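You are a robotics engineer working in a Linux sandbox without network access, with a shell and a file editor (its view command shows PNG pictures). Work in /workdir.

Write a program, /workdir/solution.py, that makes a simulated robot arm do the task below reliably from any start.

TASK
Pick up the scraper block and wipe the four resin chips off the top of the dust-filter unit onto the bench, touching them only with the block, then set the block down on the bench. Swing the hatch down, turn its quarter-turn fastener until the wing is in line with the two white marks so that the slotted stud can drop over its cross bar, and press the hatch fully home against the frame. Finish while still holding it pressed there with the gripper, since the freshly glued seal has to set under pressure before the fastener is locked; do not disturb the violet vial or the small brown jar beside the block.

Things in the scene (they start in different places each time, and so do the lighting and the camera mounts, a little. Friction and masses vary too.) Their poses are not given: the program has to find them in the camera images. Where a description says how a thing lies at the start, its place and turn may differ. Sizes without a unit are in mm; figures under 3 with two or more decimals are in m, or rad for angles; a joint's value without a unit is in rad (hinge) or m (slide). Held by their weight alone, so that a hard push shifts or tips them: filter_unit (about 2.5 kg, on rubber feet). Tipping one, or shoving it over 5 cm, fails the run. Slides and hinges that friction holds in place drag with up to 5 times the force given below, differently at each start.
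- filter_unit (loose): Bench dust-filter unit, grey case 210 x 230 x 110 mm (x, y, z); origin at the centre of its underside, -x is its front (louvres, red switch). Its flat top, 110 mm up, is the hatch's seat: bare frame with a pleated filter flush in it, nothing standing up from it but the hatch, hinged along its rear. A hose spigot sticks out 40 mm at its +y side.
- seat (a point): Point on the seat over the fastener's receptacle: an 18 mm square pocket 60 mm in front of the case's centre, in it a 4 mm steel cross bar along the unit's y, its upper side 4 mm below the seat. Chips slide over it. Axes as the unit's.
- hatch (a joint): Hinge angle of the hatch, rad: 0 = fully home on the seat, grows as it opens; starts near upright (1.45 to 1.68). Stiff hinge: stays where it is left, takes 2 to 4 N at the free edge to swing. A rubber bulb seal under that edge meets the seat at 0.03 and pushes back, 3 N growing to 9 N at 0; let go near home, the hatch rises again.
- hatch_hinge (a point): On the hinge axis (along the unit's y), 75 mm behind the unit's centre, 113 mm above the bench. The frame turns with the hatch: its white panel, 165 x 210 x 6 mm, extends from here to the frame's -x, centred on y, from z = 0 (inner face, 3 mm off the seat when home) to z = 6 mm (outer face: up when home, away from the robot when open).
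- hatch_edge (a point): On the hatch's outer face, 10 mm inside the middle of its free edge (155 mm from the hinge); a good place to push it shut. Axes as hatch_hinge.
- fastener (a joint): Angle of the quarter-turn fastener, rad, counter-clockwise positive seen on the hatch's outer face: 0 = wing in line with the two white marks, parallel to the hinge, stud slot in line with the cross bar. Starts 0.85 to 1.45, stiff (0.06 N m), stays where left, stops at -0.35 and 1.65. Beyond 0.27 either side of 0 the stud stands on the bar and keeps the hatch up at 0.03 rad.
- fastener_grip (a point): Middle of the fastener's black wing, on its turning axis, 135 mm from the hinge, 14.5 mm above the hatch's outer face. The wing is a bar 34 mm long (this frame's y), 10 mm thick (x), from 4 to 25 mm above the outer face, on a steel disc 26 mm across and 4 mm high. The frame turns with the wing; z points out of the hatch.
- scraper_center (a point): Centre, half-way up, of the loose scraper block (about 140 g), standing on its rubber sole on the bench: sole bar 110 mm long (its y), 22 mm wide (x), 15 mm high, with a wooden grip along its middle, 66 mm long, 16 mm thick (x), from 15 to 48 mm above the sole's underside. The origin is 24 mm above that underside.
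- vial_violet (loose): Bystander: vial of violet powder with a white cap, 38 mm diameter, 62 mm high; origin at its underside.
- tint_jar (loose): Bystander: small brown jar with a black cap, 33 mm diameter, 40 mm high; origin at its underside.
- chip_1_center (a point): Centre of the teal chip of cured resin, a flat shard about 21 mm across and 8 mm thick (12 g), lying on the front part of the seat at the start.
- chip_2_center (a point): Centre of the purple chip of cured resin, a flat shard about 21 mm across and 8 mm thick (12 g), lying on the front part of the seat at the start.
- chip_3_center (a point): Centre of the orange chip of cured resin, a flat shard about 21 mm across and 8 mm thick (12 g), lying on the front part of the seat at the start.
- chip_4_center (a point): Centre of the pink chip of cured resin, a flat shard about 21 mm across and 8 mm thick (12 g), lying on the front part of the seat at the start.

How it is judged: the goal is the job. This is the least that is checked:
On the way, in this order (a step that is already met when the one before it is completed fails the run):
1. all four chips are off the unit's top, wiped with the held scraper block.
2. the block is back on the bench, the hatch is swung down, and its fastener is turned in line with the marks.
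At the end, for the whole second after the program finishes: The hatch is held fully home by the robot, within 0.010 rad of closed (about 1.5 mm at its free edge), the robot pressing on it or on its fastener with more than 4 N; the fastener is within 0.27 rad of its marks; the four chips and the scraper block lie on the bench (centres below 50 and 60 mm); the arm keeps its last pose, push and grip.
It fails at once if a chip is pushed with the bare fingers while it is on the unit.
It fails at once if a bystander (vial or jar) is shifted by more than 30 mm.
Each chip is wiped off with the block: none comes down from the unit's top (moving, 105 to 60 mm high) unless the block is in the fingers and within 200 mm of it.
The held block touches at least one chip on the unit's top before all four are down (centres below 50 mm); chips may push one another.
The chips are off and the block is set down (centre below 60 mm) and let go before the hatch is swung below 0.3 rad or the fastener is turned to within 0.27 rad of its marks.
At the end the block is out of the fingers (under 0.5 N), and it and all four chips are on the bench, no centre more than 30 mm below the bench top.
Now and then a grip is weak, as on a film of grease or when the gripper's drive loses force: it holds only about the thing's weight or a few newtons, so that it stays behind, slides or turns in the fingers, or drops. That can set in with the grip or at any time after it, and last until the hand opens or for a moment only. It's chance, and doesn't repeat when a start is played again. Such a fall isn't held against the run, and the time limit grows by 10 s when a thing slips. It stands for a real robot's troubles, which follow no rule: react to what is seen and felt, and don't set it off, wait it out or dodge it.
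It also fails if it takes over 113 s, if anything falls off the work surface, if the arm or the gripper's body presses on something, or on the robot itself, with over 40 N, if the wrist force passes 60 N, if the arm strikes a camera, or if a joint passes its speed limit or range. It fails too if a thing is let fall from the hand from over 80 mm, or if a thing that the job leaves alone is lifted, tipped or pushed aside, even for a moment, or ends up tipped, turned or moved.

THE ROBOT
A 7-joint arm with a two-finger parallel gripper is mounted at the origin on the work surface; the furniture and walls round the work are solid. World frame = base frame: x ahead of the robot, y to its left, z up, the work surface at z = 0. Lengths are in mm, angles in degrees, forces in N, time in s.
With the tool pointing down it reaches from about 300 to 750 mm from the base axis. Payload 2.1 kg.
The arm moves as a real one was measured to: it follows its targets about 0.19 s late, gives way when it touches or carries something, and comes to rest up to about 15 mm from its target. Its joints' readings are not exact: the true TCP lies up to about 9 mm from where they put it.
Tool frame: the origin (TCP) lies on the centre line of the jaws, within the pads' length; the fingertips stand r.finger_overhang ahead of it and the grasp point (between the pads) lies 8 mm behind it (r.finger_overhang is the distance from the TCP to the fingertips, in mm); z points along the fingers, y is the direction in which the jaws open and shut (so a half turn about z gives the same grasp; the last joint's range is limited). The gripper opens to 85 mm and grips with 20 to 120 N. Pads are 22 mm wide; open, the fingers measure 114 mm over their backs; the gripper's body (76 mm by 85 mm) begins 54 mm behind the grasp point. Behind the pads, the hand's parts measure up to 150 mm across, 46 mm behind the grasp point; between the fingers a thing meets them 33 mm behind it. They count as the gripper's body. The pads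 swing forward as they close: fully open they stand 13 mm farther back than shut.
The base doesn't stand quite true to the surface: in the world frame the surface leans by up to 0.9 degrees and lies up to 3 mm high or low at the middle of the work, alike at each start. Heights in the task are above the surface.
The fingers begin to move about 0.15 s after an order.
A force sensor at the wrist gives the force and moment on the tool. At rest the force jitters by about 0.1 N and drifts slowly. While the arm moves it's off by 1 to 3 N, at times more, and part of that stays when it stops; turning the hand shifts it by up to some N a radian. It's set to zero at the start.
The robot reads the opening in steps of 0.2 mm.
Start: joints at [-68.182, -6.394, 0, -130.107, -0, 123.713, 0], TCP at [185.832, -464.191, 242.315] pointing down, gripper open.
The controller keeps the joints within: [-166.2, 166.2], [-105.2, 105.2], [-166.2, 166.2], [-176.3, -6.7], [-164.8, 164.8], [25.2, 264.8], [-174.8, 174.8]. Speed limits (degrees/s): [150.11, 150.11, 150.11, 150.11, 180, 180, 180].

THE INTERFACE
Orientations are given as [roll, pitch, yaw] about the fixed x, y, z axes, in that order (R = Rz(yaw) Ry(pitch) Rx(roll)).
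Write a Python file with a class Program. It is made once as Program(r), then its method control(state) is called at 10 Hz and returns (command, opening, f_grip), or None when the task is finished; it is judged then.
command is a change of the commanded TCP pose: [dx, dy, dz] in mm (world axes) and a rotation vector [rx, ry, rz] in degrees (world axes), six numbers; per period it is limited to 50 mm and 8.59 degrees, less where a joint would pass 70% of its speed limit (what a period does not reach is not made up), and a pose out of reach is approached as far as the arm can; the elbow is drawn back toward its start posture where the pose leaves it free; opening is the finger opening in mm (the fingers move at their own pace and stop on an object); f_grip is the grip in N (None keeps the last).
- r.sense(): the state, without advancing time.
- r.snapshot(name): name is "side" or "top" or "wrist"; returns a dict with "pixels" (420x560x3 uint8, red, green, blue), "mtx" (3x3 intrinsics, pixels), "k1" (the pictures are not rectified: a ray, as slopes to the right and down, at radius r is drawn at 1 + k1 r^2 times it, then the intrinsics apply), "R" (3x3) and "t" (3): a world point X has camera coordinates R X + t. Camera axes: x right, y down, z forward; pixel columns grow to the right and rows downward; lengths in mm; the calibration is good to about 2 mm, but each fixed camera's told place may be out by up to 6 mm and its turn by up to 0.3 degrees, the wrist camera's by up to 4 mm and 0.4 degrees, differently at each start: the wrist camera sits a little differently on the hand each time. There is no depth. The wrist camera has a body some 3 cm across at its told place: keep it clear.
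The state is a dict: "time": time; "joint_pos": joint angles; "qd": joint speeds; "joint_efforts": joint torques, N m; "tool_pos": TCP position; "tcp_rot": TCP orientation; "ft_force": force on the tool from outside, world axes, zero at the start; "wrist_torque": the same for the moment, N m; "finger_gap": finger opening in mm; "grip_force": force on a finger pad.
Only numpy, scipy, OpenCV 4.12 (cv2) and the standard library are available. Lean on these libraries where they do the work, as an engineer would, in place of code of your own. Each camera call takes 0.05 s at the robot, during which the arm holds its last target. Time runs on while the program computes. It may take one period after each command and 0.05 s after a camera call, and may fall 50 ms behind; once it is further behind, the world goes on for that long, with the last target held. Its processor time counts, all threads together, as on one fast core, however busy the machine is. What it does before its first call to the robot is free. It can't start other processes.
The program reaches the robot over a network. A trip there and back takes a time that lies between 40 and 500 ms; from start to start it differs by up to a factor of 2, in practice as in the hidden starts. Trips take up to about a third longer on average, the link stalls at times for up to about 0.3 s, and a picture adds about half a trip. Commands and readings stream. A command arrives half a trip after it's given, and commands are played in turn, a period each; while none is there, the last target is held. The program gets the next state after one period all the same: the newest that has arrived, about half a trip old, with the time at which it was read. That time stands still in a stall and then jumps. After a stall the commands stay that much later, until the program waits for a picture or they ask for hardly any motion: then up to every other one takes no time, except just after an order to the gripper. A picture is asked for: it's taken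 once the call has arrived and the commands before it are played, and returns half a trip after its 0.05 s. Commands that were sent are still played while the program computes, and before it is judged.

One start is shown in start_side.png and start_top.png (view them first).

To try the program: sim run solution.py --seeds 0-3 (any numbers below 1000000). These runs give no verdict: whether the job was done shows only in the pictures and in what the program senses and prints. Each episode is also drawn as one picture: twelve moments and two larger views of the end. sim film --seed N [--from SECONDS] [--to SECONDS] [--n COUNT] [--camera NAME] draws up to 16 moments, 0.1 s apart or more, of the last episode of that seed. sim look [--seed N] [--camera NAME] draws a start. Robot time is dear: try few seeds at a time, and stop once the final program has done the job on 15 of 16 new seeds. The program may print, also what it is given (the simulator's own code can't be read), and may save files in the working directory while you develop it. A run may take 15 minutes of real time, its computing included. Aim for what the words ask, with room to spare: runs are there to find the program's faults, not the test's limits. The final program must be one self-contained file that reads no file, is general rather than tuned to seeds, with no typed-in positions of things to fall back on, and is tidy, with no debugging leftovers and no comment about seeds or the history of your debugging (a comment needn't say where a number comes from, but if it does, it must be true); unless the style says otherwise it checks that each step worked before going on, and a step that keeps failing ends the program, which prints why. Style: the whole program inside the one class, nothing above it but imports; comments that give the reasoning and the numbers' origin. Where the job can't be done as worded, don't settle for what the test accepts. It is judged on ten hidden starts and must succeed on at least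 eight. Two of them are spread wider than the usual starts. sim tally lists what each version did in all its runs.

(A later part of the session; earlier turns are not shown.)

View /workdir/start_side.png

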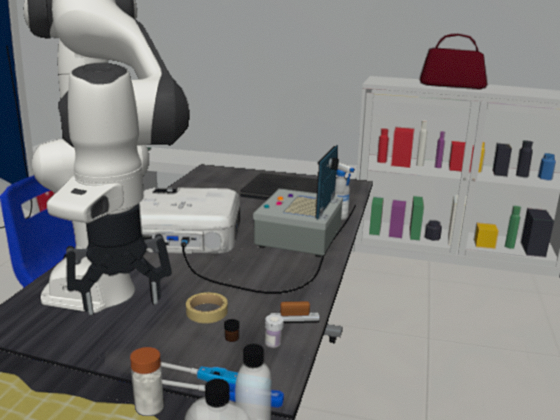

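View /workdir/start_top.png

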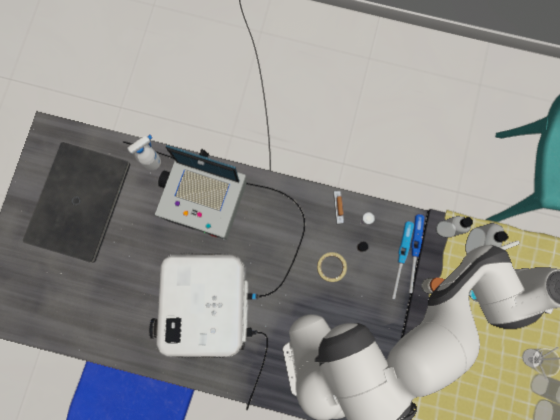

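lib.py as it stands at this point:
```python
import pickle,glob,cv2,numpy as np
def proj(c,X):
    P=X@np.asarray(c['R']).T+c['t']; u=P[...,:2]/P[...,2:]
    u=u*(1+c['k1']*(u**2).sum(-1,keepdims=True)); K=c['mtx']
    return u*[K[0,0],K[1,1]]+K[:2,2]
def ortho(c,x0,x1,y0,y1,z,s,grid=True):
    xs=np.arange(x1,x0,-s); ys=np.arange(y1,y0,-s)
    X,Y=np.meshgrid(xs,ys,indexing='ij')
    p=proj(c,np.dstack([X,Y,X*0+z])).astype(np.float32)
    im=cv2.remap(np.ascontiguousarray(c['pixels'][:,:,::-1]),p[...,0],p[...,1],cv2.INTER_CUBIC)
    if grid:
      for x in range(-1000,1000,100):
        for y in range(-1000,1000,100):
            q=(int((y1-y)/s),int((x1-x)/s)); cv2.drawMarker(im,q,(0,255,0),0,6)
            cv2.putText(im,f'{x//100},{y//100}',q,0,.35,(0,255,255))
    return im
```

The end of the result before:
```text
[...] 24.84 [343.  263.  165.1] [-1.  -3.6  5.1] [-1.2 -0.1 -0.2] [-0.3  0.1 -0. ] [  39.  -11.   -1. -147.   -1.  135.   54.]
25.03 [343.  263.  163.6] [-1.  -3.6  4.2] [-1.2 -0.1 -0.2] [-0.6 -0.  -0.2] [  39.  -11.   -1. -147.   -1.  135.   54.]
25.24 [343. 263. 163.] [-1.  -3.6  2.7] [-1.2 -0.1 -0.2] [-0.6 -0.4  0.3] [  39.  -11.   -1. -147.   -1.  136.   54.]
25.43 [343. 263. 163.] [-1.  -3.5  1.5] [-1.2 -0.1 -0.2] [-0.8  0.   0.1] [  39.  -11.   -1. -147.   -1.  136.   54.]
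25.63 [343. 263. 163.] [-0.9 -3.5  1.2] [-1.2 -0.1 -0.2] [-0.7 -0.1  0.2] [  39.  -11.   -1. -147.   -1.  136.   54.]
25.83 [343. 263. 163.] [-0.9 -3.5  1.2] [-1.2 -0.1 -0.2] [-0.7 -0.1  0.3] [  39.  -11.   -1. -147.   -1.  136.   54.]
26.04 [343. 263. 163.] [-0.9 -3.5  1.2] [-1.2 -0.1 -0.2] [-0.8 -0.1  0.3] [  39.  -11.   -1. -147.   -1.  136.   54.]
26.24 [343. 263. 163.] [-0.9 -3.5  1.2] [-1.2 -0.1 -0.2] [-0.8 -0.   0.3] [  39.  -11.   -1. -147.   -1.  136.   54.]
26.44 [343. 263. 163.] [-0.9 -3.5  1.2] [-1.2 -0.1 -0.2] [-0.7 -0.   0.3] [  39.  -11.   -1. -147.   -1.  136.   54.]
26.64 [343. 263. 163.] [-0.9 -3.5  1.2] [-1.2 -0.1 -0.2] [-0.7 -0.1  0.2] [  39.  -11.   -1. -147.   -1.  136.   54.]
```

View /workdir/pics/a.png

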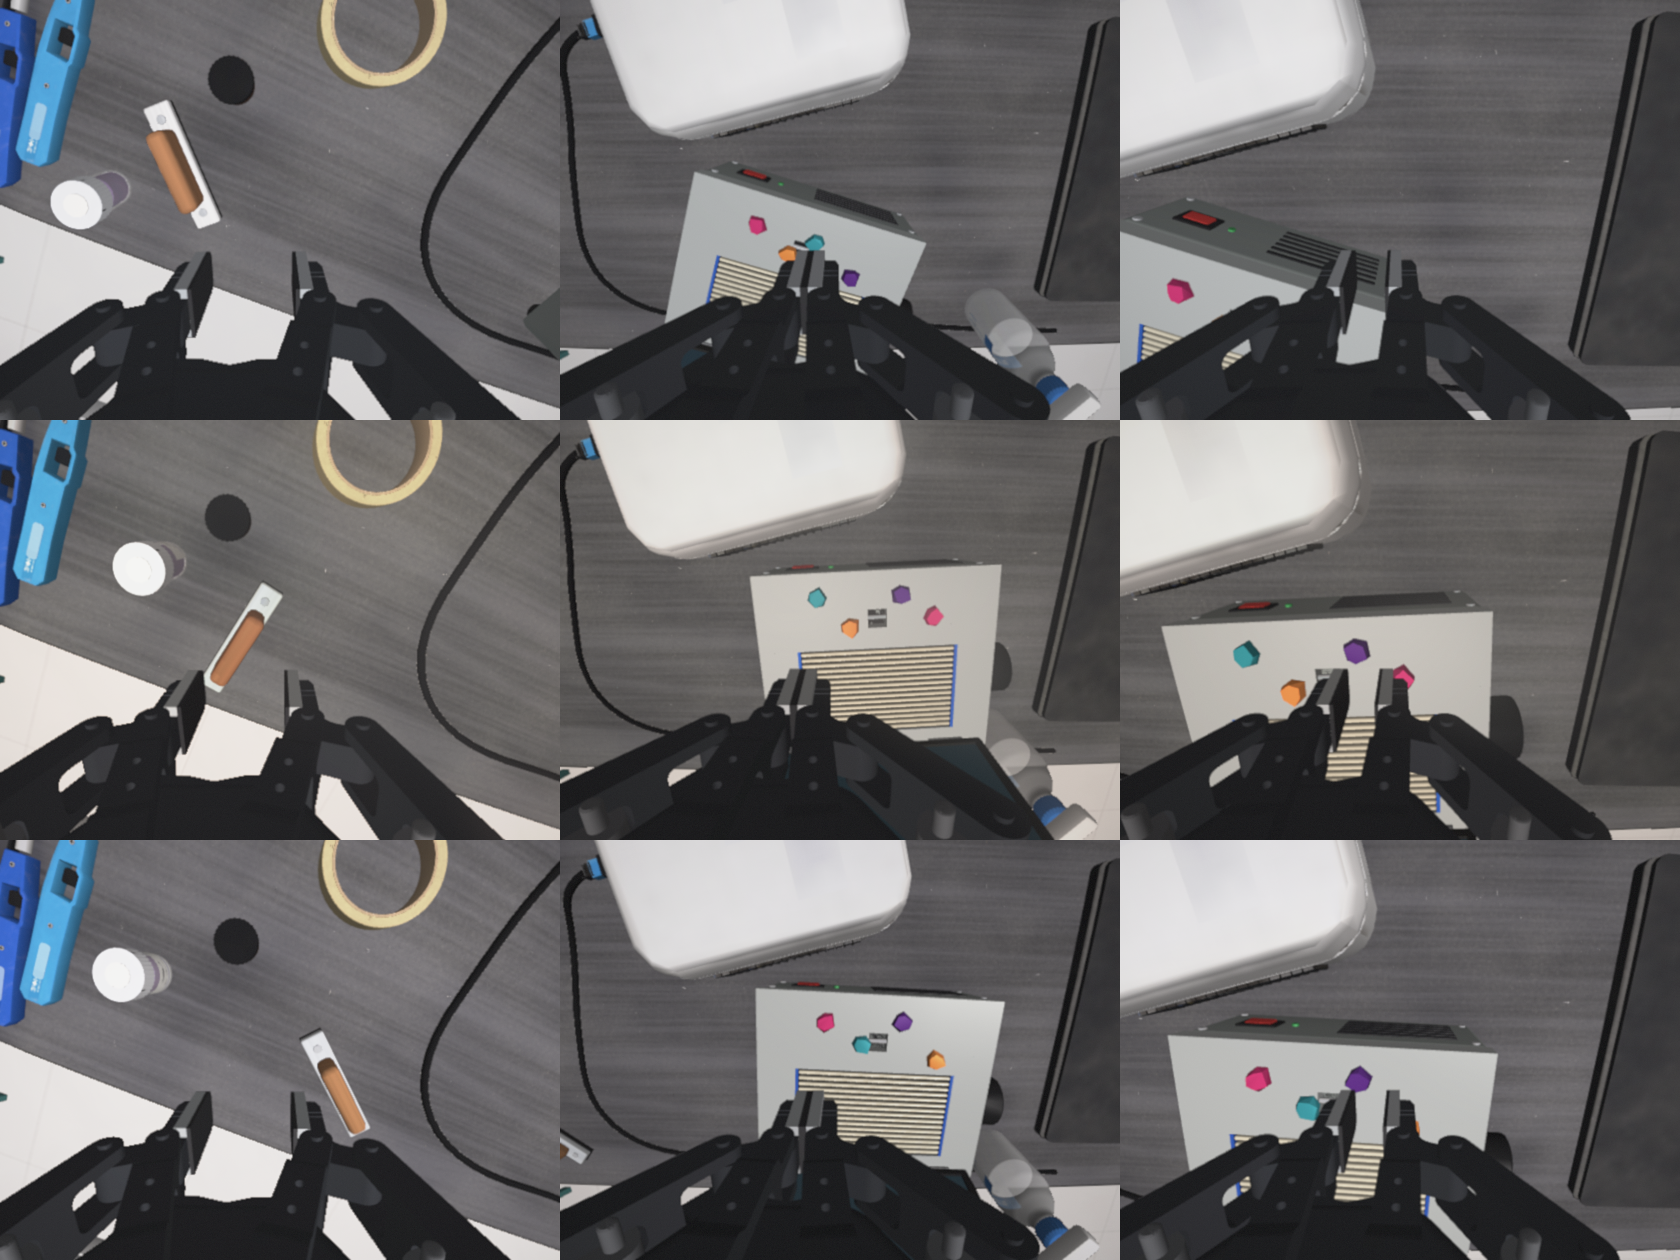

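```bash
cd /workdir; cat > v3.py <<'E'
from lib import *
D=[pickle.load(open(f,'rb')) for f in sorted(glob.glob('d/s1_*'))]
def cr(c,x,y,w): return cv2.resize(np.ascontiguousarray(c['pixels'][y-w:y+w,x-w:x+w,::-1]),(500,500),interpolation=cv2.INTER_CUBIC)
a=np.hstack([cr(D[0][1][3],180,165,75),cr(D[1][1][3],245,215,75),cr(D[2][1][3],335,245,75)])
b=np.hstack([cr(D[2][1][1],285,305,40),cr(D[1][1][1],285,305,40),ortho(D[2][1][4],280,580,230,530,110,.6)[:500,:500]])
cv2.imwrite('pics/a.png',np.vstack([a,b]))
for c,pts in((D[0][1][3],[(172,170),(157,108),(300,200),(385,78)]),(D[1][1][3],[(238,230),(275,175)]),(D[1][1][4],[(257,178),(341,174),(290,208),(373,196),(230,200),(300,260)]),(D[0][1][4],[(197,225),(255,241),(290,278),(227,254)])):
    h=cv2.cvtColor(c['pixels'],cv2.COLOR_RGB2HSV); print([h[y,x].tolist() for x,y in pts])
E
python3 v3.py
```

View /workdir/pics/a.png

```text
[[12, 124, 199], [150, 1, 235], [150, 5, 101], [22, 67, 223]]
[[12, 130, 183], [60, 5, 221]]
[[91, 122, 170], [138, 105, 139], [13, 151, 234], [171, 150, 214], [20, 15, 204], [19, 48, 204]]
[[168, 179, 201], [93, 152, 161], [136, 158, 129], [13, 168, 221]]
```

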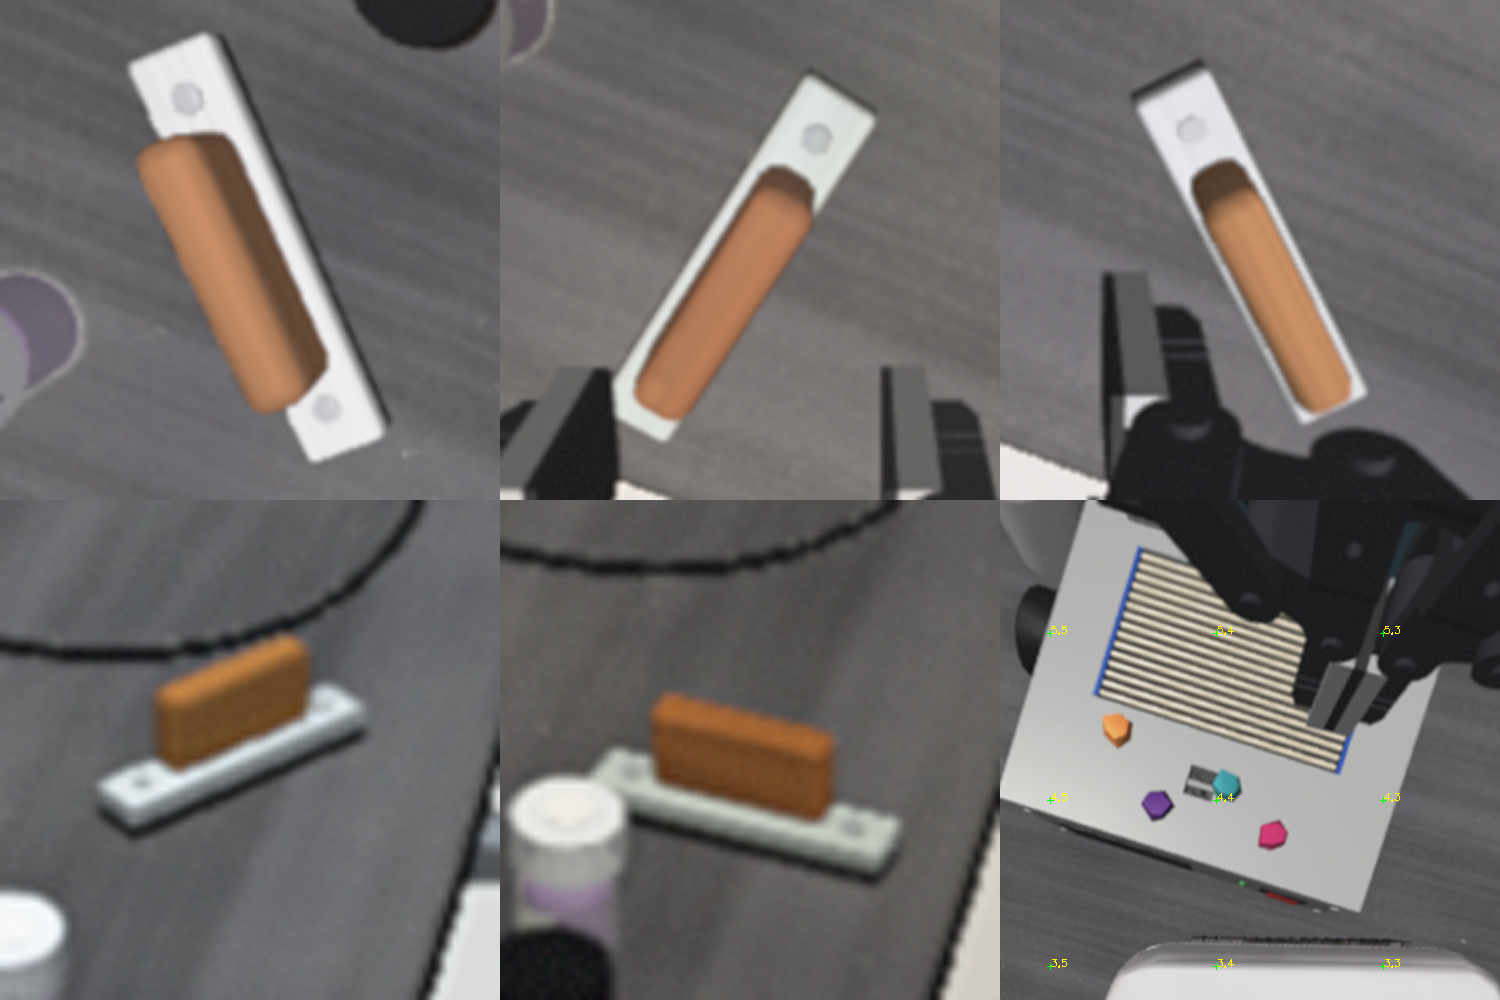

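```bash
cd /workdir; cat > head.txt <<'E'
import cv2
import numpy as np
from scipy.ndimage import map_coordinates
from scipy.optimize import least_squares
from scipy.spatial.transform import Rotation
from scipy.special import expit


class Program:
    """Wipes the chips off the filter unit, shuts its hatch, aligns the fastener, presses home.

    The job is one generator that yields a command per period. The top camera finds things
    roughly; the wrist camera then measures them from the hand, which cancels most of the arm's
    own position error; contact heights are felt. Units: mm, degrees, N, s.
    A "pose" is (x, y, z, yaw) of a thing, with z the height of what it stands on.
    """

    class Failure(Exception):
        """A step that cannot be made to work."""

    # Sizes from the task description.
    SEAT_Z = 110.0
    CASE_X, CASE_Y = 105.0, 115.0           # half sizes
    HINGE = np.array([75.0, 0.0, 113.0])
    PANEL = 6.0
    FASTENER_R = 135.0
    AJAR = np.degrees(0.03)                 # hatch resting on its seal or its stud

    # OpenCV hue ranges (0..180) round the colours seen in the cameras.
    CHIP_HUES = {"teal": (82, 100), "purple": (126, 150), "orange": (7, 22), "pink": (158, 176)}
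    WOOD_HUES = (5, 18)

E
cat > vision.txt <<'E'
    # ------------------------------------------------------------------ geometry

    @staticmethod
    def wrap(angle, period=360.0):
        return (angle + period / 2) % period - period / 2

    @staticmethod
    def turn(yaw):
        c, s = np.cos(np.radians(yaw)), np.sin(np.radians(yaw))
        return np.array([[c, -s, 0.0], [s, c, 0.0], [0.0, 0.0, 1.0]])

    def to_world(self, pose, points):
        return np.asarray(points, float) @ self.turn(pose[3]).T + pose[:3]

    def to_local(self, pose, points):
        return (np.asarray(points, float) - pose[:3]) @ self.turn(pose[3])

    def on_hatch(self, angle, radius, y, height=0.0):
        """Unit-frame point `radius` from the hinge and `height` over the hatch's outer face."""
        c, s = np.cos(np.radians(angle)), np.sin(np.radians(angle))
        out = self.PANEL + height
        return self.HINGE + [out * s - radius * c, y, out * c + radius * s]

    @staticmethod
    def box(half_x, half_y, low, high):
        return np.array([(x, y, z) for x in (-half_x, half_x) for y in (-half_y, half_y)
                         for z in (low, high)], float)

    # ------------------------------------------------------------------ vision

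    @staticmethod
    def project(shot, points):
        p = np.asarray(points, float) @ shot["R"].T + shot["t"]
        ray = p[..., :2] / p[..., 2:]
        ray = ray * (1 + shot["k1"] * (ray ** 2).sum(-1, keepdims=True))
        return ray * np.diag(shot["mtx"])[:2] + shot["mtx"][:2, 2]

    @staticmethod
    def unproject(shot, pixels, z):
        """World points at height z that are seen at these pixels."""
        rays = cv2.undistortPoints(np.asarray(pixels, float).reshape(-1, 1, 2), shot["mtx"],
                                   np.array([shot["k1"], 0, 0, 0])).reshape(-1, 2)
        rays = np.c_[rays, np.ones(len(rays))] @ shot["R"]
        eye = -shot["R"].T @ shot["t"]
        return eye + rays * (z - eye[2]) / rays[:, 2:]

    def plan_view(self, shot, pose, xs, ys, z):
        """The picture redrawn on a level grid of the pose's frame: rows are xs, columns ys."""
        grid = np.stack(np.meshgrid(xs, ys, [z], indexing="ij"), -1)[:, :, 0]
        where = self.project(shot, self.to_world(pose, grid)).astype(np.float32)
        return cv2.remap(shot["pixels"], where, None, cv2.INTER_LINEAR)

    @staticmethod
    def grey(pixels):
        return cv2.cvtColor(pixels, cv2.COLOR_RGB2GRAY).astype(np.float32)

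    @staticmethod
    def coloured(pixels, hues, saturation):
        hsv = cv2.cvtColor(pixels, cv2.COLOR_RGB2HSV)
        return cv2.inRange(hsv, (hues[0], saturation, 45), (hues[1], 255, 255))

    def spot_unit(self, shot):
        """Rough pose of the unit: a drawing of its top is matched over the arm's whole reach."""
        def features(pixels):               # lightness, and yellow against blue
            rgb = pixels.astype(np.float32)
            both = np.dstack([rgb.mean(2), 2 * (rgb[..., 0] - rgb[..., 2])])
            return cv2.GaussianBlur(both, (0, 0), 0.8)

        cell = 5.0
        xs, ys = np.arange(0, 900, cell), np.arange(-800, 800, cell)
        view = features(self.plan_view(shot, np.zeros(4), xs, ys, self.SEAT_Z))
        span = np.arange(-30, 31) * cell
        grid = np.stack(np.meshgrid(span, span, [0], indexing="ij"), -1)[:, :, 0]
        best, pose = 0.0, None
        for yaw in range(-80, 81, 4):       # the front faces the robot, more or less
            x, y, _ = np.moveaxis(grid @ self.turn(yaw), -1, 0)
            drawing = np.full(x.shape + (3,), 90, np.uint8)
            drawing[(x > -self.CASE_X) & (x < 75) & (abs(y) < self.CASE_Y)] = 190
            drawing[(x >= 75) & (x < 100) & (abs(y) < 105)] = (35, 45, 55)          # hatch
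            drawing[(x > -35) & (x < 55) & (abs(y) < 78)] = (110, 125, 175)         # blue strips
            drawing[(x > -35) & (x < 55) & (abs(y) < 72)] = (160, 150, 130)         # pleats
            scores = cv2.matchTemplate(view, features(drawing), cv2.TM_CCOEFF_NORMED)
            _, score, _, (col, row) = cv2.minMaxLoc(scores)
            if score > best:
                best, pose = score, np.array([xs[row + 30], ys[col + 30], 0.0, yaw])
        self.dbg('spot_unit', best, pose) #D
        if best < 0.55:
            raise self.Failure("the filter unit is not in the top view")
        return pose

    def measure_unit(self, shot, pose):
        """Fits the seat's front and side edges; its known width gives its height as well."""
        front, side = np.linspace(-100, 100, 30), np.linspace(-95, 30, 20)
        points = np.array([(-self.CASE_X, y, self.SEAT_Z) for y in front]
                          + [(x, s * self.CASE_Y, self.SEAT_Z) for s in (-1, 1) for x in side])
        edge = np.repeat([0, 1, 2], [len(front), len(side), len(side)])
        outward = np.array([(-1.0, 0, 0), (0, -1.0, 0), (0, 1.0, 0)])[edge]
        grey = cv2.GaussianBlur(self.grey(shot["pixels"]), (0, 0), 0.7)
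        for reach in (22.0, 6.0):
            steps = np.arange(-reach, reach, 0.25)
            lines = points[:, None] + outward[:, None] * steps[:, None]
            where = self.project(shot, self.to_world(pose, lines))
            profile = map_coordinates(grey, [where[..., 1], where[..., 0]], order=1, mode="nearest")
            drop = profile[:, :-8] - profile[:, 8:]         # the seat is the lighter side
            found = where[np.arange(len(points)), drop.argmax(1) + 4]
            clear = drop.max(1) > 15

            def misfit(p):
                seen = self.to_local(p, self.unproject(shot, found, p[2] + self.SEAT_Z))
                return ((seen - points) * outward).sum(1) * clear

            pose = least_squares(misfit, pose, loss="soft_l1", f_scale=0.5).x
        good = clear & (abs(misfit(pose)) < 1.5)
        self.dbg('measure_unit', pose, np.bincount(edge[good], minlength=3)) #D
        sound = np.bincount(edge[good], minlength=3).min() >= 7 and abs(pose[2]) < 25
        return pose if sound else None

    def find_chips(self, shot):
        """Unit-frame (x, y) of the chips that lie on the unit's top, by colour."""
        xs = np.arange(-self.CASE_X, self.HINGE[0] - 8)
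        ys = np.arange(-self.CASE_Y, self.CASE_Y)
        view = self.plan_view(shot, self.unit, xs, ys, self.SEAT_Z + 3)
        chips = {}
        for name, hues in self.CHIP_HUES.items():
            mask = cv2.morphologyEx(self.coloured(view, hues, 85), cv2.MORPH_OPEN, np.ones((5, 5)))
            count, _, stats, centres = cv2.connectedComponentsWithStats(mask)
            if count > 1:
                i = 1 + stats[1:, cv2.CC_STAT_AREA].argmax()
                if stats[i, cv2.CC_STAT_AREA] > 80:         # a whole chip covers about 300 mm2
                    chips[name] = centres[i, ::-1] + (xs[0], ys[0])
        self.dbg('chips', chips) #D
        return chips

    def block_parts(self, upright):
        """Corners of grip (rounded), plate and rubber; here x runs along the block's length."""
        grip = np.vstack([self.box(33, 5.5, 15, 45.5), self.box(30.5, 8, 15, 45.5),
                          self.box(30.5, 5.5, 15, 48)])
        if upright:
            return grip, self.box(55, 11, 13, 15), self.box(55, 11, 0, 5)
        # Fallen over: the grip points along +y, the origin is under the middle of the outline.
        parts = grip, self.box(55, 11, 5, 15), self.box(55, 11, 0, 5)
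        return [np.c_[p[:, 0], p[:, 2] - 24, 11 - p[:, 1]] for p in parts]

    def fit_block(self, shot, wood, guess, upright, free_height):
        """Moves a drawing of the block until it matches the picture: (score 0..1, pose)."""
        parts = self.block_parts(upright)
        corners = self.project(shot, self.to_world(guess, self.box(75, 36, 0, 48)))
        region = np.zeros(wood.shape, np.uint8)
        cv2.fillConvexPoly(region, cv2.convexHull(corners.astype(np.int32)), 1)
        rows, cols = np.nonzero(region)
        thin = slice(None, None, 1 + len(rows) // 5000)
        rows, cols = rows[thin], cols[thin]
        pixels = np.array([cols, rows], float)
        is_wood = wood[rows, cols]
        light = shot["pixels"][rows, cols].min(1).astype(float)
        ground, bright = np.median(light), max(np.percentile(light, 98), 120.0)

        def cover(points):
            hull = points[cv2.convexHull(points.astype(np.float32), returnPoints=False)[:, 0]]
            along = np.roll(hull, -1, 0) - hull
            inward = np.c_[-along[:, 1], along[:, 0]] / np.linalg.norm(along, axis=1)[:, None]
            return expit(2 * (inward @ pixels - (inward * hull).sum(1)[:, None]).min(0))

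        def draw(p):
            grip, plate, rubber = (cover(self.project(shot, self.to_world(p, q))) for q in parts)
            return grip, plate * (1 - grip), rubber * (1 - plate) * (1 - grip)

        def misfit(p):
            grip, plate, rubber = draw(p)
            shade = ground + plate * (bright - ground) + rubber * (40 - ground)
            return np.r_[grip - is_wood, (shade - light) / 130 * ~is_wood,
                         (p[2] - guess[2]) * (0.05 if free_height else 5.0)]

        pose = guess + least_squares(lambda d: misfit(guess + d), np.zeros(4), x_scale=5.0,
                                     max_nfev=15, ftol=1e-3).x
        grip, plate, rubber = draw(pose)
        overlap = (grip * is_wood).sum() / np.maximum(grip, is_wood).sum()
        is_light = light > 0.7 * bright
        sole = (plate * is_light + rubber * ~is_light).sum() / (plate + rubber).sum()
        return overlap * min(sole, (plate * is_light).sum() / plate.sum()), pose

    def find_block(self, shot, near=None):
        """(pose, upright) of the best block-like patch of wood colour, or None.

        With `near`, the rough pose, this is a close view, which gives the height too.
        """
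        mask = self.coloured(shot["pixels"], self.WOOD_HUES, 85)
        count, labels, stats, _ = cv2.connectedComponentsWithStats(mask)
        best, result = 0.3, None
        for i in range(1, count):
            if stats[i, cv2.CC_STAT_AREA] < 40:
                continue
            wood = labels == i
            pixels = np.argwhere(wood)[:, ::-1]
            high = self.to_local(self.unit, self.unproject(shot, pixels.mean(0), self.SEAT_Z + 25))[0]
            on_unit = abs(high[0]) < self.CASE_X and abs(high[1]) < self.CASE_Y
            floor = self.SEAT_Z if on_unit else 0.0
            points = self.unproject(shot, pixels, floor + 35)[:, :2]
            centre = points.mean(0)
            spread, axes = np.linalg.eigh(np.cov(points.T))
            length = np.sqrt(12 * spread[1])                # of an even bar with this variance
            if not (45 < length < 100 and 250 < np.linalg.norm(centre) < 780):
                continue
            if near is not None and np.linalg.norm(centre - near[:2]) > 60:
                continue
            yaw = np.degrees(np.arctan2(axes[1, 1], axes[0, 1]))
            for upright, flip in ((True, 0), (False, 0), (False, 180)):
                guess = np.r_[centre, floor, yaw + flip]
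                score, pose = self.fit_block(shot, wood, guess, upright, near is not None)
                self.dbg('block', upright, round(score, 2), pose) #D
                if score > best:
                    best, result = score, (pose, upright)
                if upright and score > 0.7:
                    break
        return result
E
cat > t1.py <<'E'
from lib import *
import time
np.set_printoptions(precision=1,suppress=True,linewidth=200)
exec(open('head.txt').read()+open('vision.txt').read())
P=Program(); P.dbg=print
for f in sorted(glob.glob('d/s0_*')):
    d=pickle.load(open(f,'rb')); t=time.process_time(); P.unit=P.spot_unit(d['top']); t1=time.process_time(); P.find_block(d['top']); print(t1-t,time.process_time()-t1); P.find_chips(d['top'])
for f in sorted(glob.glob('d/s1_*')):
    d=pickle.load(open(f,'rb'))[1]; print(); P.unit=P.spot_unit(d[0]); b=P.find_block(d[0]);t=time.process_time(); P.find_block(d[3],b[0]);t1=time.process_time(); P.unit=P.measure_unit(d[4],P.unit); print(t1-t,time.process_time()-t1)
    if P.unit is not None: P.find_chips(d[4])
E
python3 t1.py
```

```text
spot_unit 0.7894811034202576 [480. 295.   0. -32.]
block True 0.47 [ 398.2 -210.4   -0.  -151.4]
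block False 0.29 [ 402.1 -216.6   -0.  -151. ]
block False 0.01 [ 402.2 -216.3   -0.    27.3]
block True 0.3 [ 213.1 -407.8   -0.   129.8]
block False 0.14 [ 212.5 -406.3   -0.   130.1]
block False 0.2 [ 206.3 -412.4   -0.   302.9]
0.18543739999999986 0.13719376000000016
chips {'teal': array([-70.6,  14.6]), 'purple': array([-45.1,  58.6]), 'orange': array([-52.2,  -7.3]), 'pink': array([-72.8, -43.2])}
spot_unit 0.8682847023010254 [465. 400.   0. -16.]
block True 0.48 [ 453.9  -64.6   -0.  -143.9]
block False 0.27 [ 458.5  -67.9   -0.  -143.2]
block False 0.04 [459.5 -69.   -0.   26.5]
0.17510435999999996 0.051188340000000165
chips {'teal': array([-60.1, -16.4]), 'purple': array([-82.4,  19.8]), 'orange': array([-45.8,  54.8]), 'pink': array([-81. , -51.9])}
spot_unit 0.8680413365364075 [450. 410.   0. -12.]
block True 0.41 [ 430.8 -146.2   -0.   155.4]
block False 0.15 [ 434.2 -150.5   -0.   156.5]
block False 0.05 [ 433.9 -152.1   -0.   326.2]
block True 0.16 [ 206.3 -395.3   -0.   129.9]
block False 0.05 [ 208.2 -395.8   -0.   124.7]
block False 0.19 [ 200.4 -400.7   -0.   301.6]
0.18305890000000002 0.1273753099999999
chips {'teal': array([-81.4, -54.2]), 'purple': array([-80.5,  23.7]), 'orange': array([-51.4, -24.3]), 'pink': array([-58.5,  53.9])}
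spot_unit 0.8354396820068359 [460. 290.   0. -20.]
block True 0.43 [ 481.1  -26.5   -0.  -147.5]
block False 0.2 [ 486.1  -30.    -0.  -146.5]
block False 0.06 [486.2 -29.4  -0.   21.7]
0.18479895999999973 0.049984059999999886
chips {'teal': array([-78.1,  20.6]), 'purple': array([-86.6, -54. ]), 'orange': array([-53.3,  57.4]), 'pink': array([-48.6, -23.6])}
spot_unit 0.8564348816871643 [460. 355.   0. -24.]
block True 0.43 [ 423.  -184.9   -0.   154.2]
block False 0.18 [ 425.9 -190.2   -0.   155.8]
block False 0.07 [ 425.3 -190.9   -0.   320.7]
0.1774770600000002 0.050917639999999764
chips {'teal': array([-88.2, -56.9]), 'purple': array([-48.7,  61.9]), 'orange': array([-61. , -12.7]), 'pink': array([-85.4,  23.3])}
spot_unit 0.8682889342308044 [445. 395.   0.  -8.]
block True 0.47 [ 409.8 -218.2   -0.  -165.4]
block False 0.27 [ 413.4 -223.6   -0.  -164.1]
block False 0.02 [ 414.2 -225.3   -0.     7.2]
0.17145084999999982 0.048899120000000185
chips {'teal': array([-83.7, -50.8]), 'purple': array([-64.4,  53.5]), 'pink': array([-78.8,  13.5])}
spot_unit 0.8561424016952515 [465. 355.   0. -16.]
block True 0.43 [485.1 -33.4  -0.   48. ]
block False 0.01 [491.5 -36.3  -0.   44.4]
block False 0.23 [490.3 -35.9  -0.  229. ]
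0.1728990699999997 0.048243570000000346
chips {'teal': array([-51.9, -20. ]), 'purple': array([-54. ,  47.9]), 'orange': array([-72.1, -59.5]), 'pink': array([-86.4,   9.4])}
spot_unit 0.8365251421928406 [470. 330.   0. -24.]
block True 0.45 [487.6 -32.5  -0.   46.7]
block False 0.01 [492.7 -35.6  -0.   46.2]
block False 0.23 [492.8 -35.8  -0.  227.2]
block True 0.16 [ 206.3 -406.2   -0.   133.4]
block False 0.08 [ 213.2 -408.7   -0.   127.5]
block False 0.19 [ 201.8 -416.4   -0.   302.9]
0.16772143000000028 0.10092519999999983
chips {'teal': array([-47.4, -17.2]), 'purple': array([-54.6,  46.9]), 'pink': array([-76.4,  12.3])}

spot_unit 0.7894811034202576 [480. 295.   0. -32.]
block True 0.47 [ 398.2 -210.4   -0.  -151.4]
block False 0.29 [ 402.1 -216.6   -0.  -151. ]
block False 0.01 [ 402.2 -216.3   -0.    27.3]
block True 0.3 [ 213.1 -407.8   -0.   129.8]
block False 0.14 [ 212.5 -406.3   -0.   130.1]
block False 0.2 [ 206.3 -412.4   -0.   302.9]
block True 0.81 [ 400.8 -218.4  -10.3 -150.8]
measure_unit [488.4 293.6   2.4 -32.9] [30 20 11]
0.019377680000000286 0.010852829999999702
chips {'teal': array([-72.5,   9.9]), 'purple': array([-47. ,  54.8]), 'orange': array([-53.7, -11.4]), 'pink': array([-73.5, -47.6])}

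spot_unit 0.8680413365364075 [450. 410.   0. -12.]
block True 0.41 [ 430.8 -146.2   -0.   155.4]
block False 0.15 [ 434.2 -150.5   -0.   156.5]
block False 0.05 [ 433.9 -152.1   -0.   326.2]
block True 0.16 [ 206.3 -395.3   -0.   129.9]
block False 0.05 [ 208.2 -395.8   -0.   124.7]
block False 0.19 [ 200.4 -400.7   -0.   301.6]
block True 0.75 [ 441.3 -163.1   -9.5  156.8]
measure_unit [464.5 397.7   1.2 -11.8] [30 18 20]
0.01955403000000011 0.011028549999999804
chips {'teal': array([-82.3, -55.4]), 'purple': array([-81.4,  22.1]), 'orange': array([-52.7, -26. ]), 'pink': array([-59.5,  51.8])}

spot_unit 0.8682847023010254 [465. 400.   0. -16.]
block True 0.48 [ 453.9  -64.6   -0.  -143.9]
block False 0.27 [ 458.5  -67.9   -0.  -143.2]
block False 0.04 [459.5 -69.   -0.   26.5]
block True 0.72 [ 454.2  -68.7  -11.7 -143.2]
measure_unit [467.4 391.9   0.7 -17.6] [30 20 20]
0.021033580000000107 0.010009839999999492
chips {'teal': array([-57.6, -15.8]), 'purple': array([-80.8,  19.9]), 'orange': array([-45.2,  56.4]), 'pink': array([-77.5, -50.7])}
```

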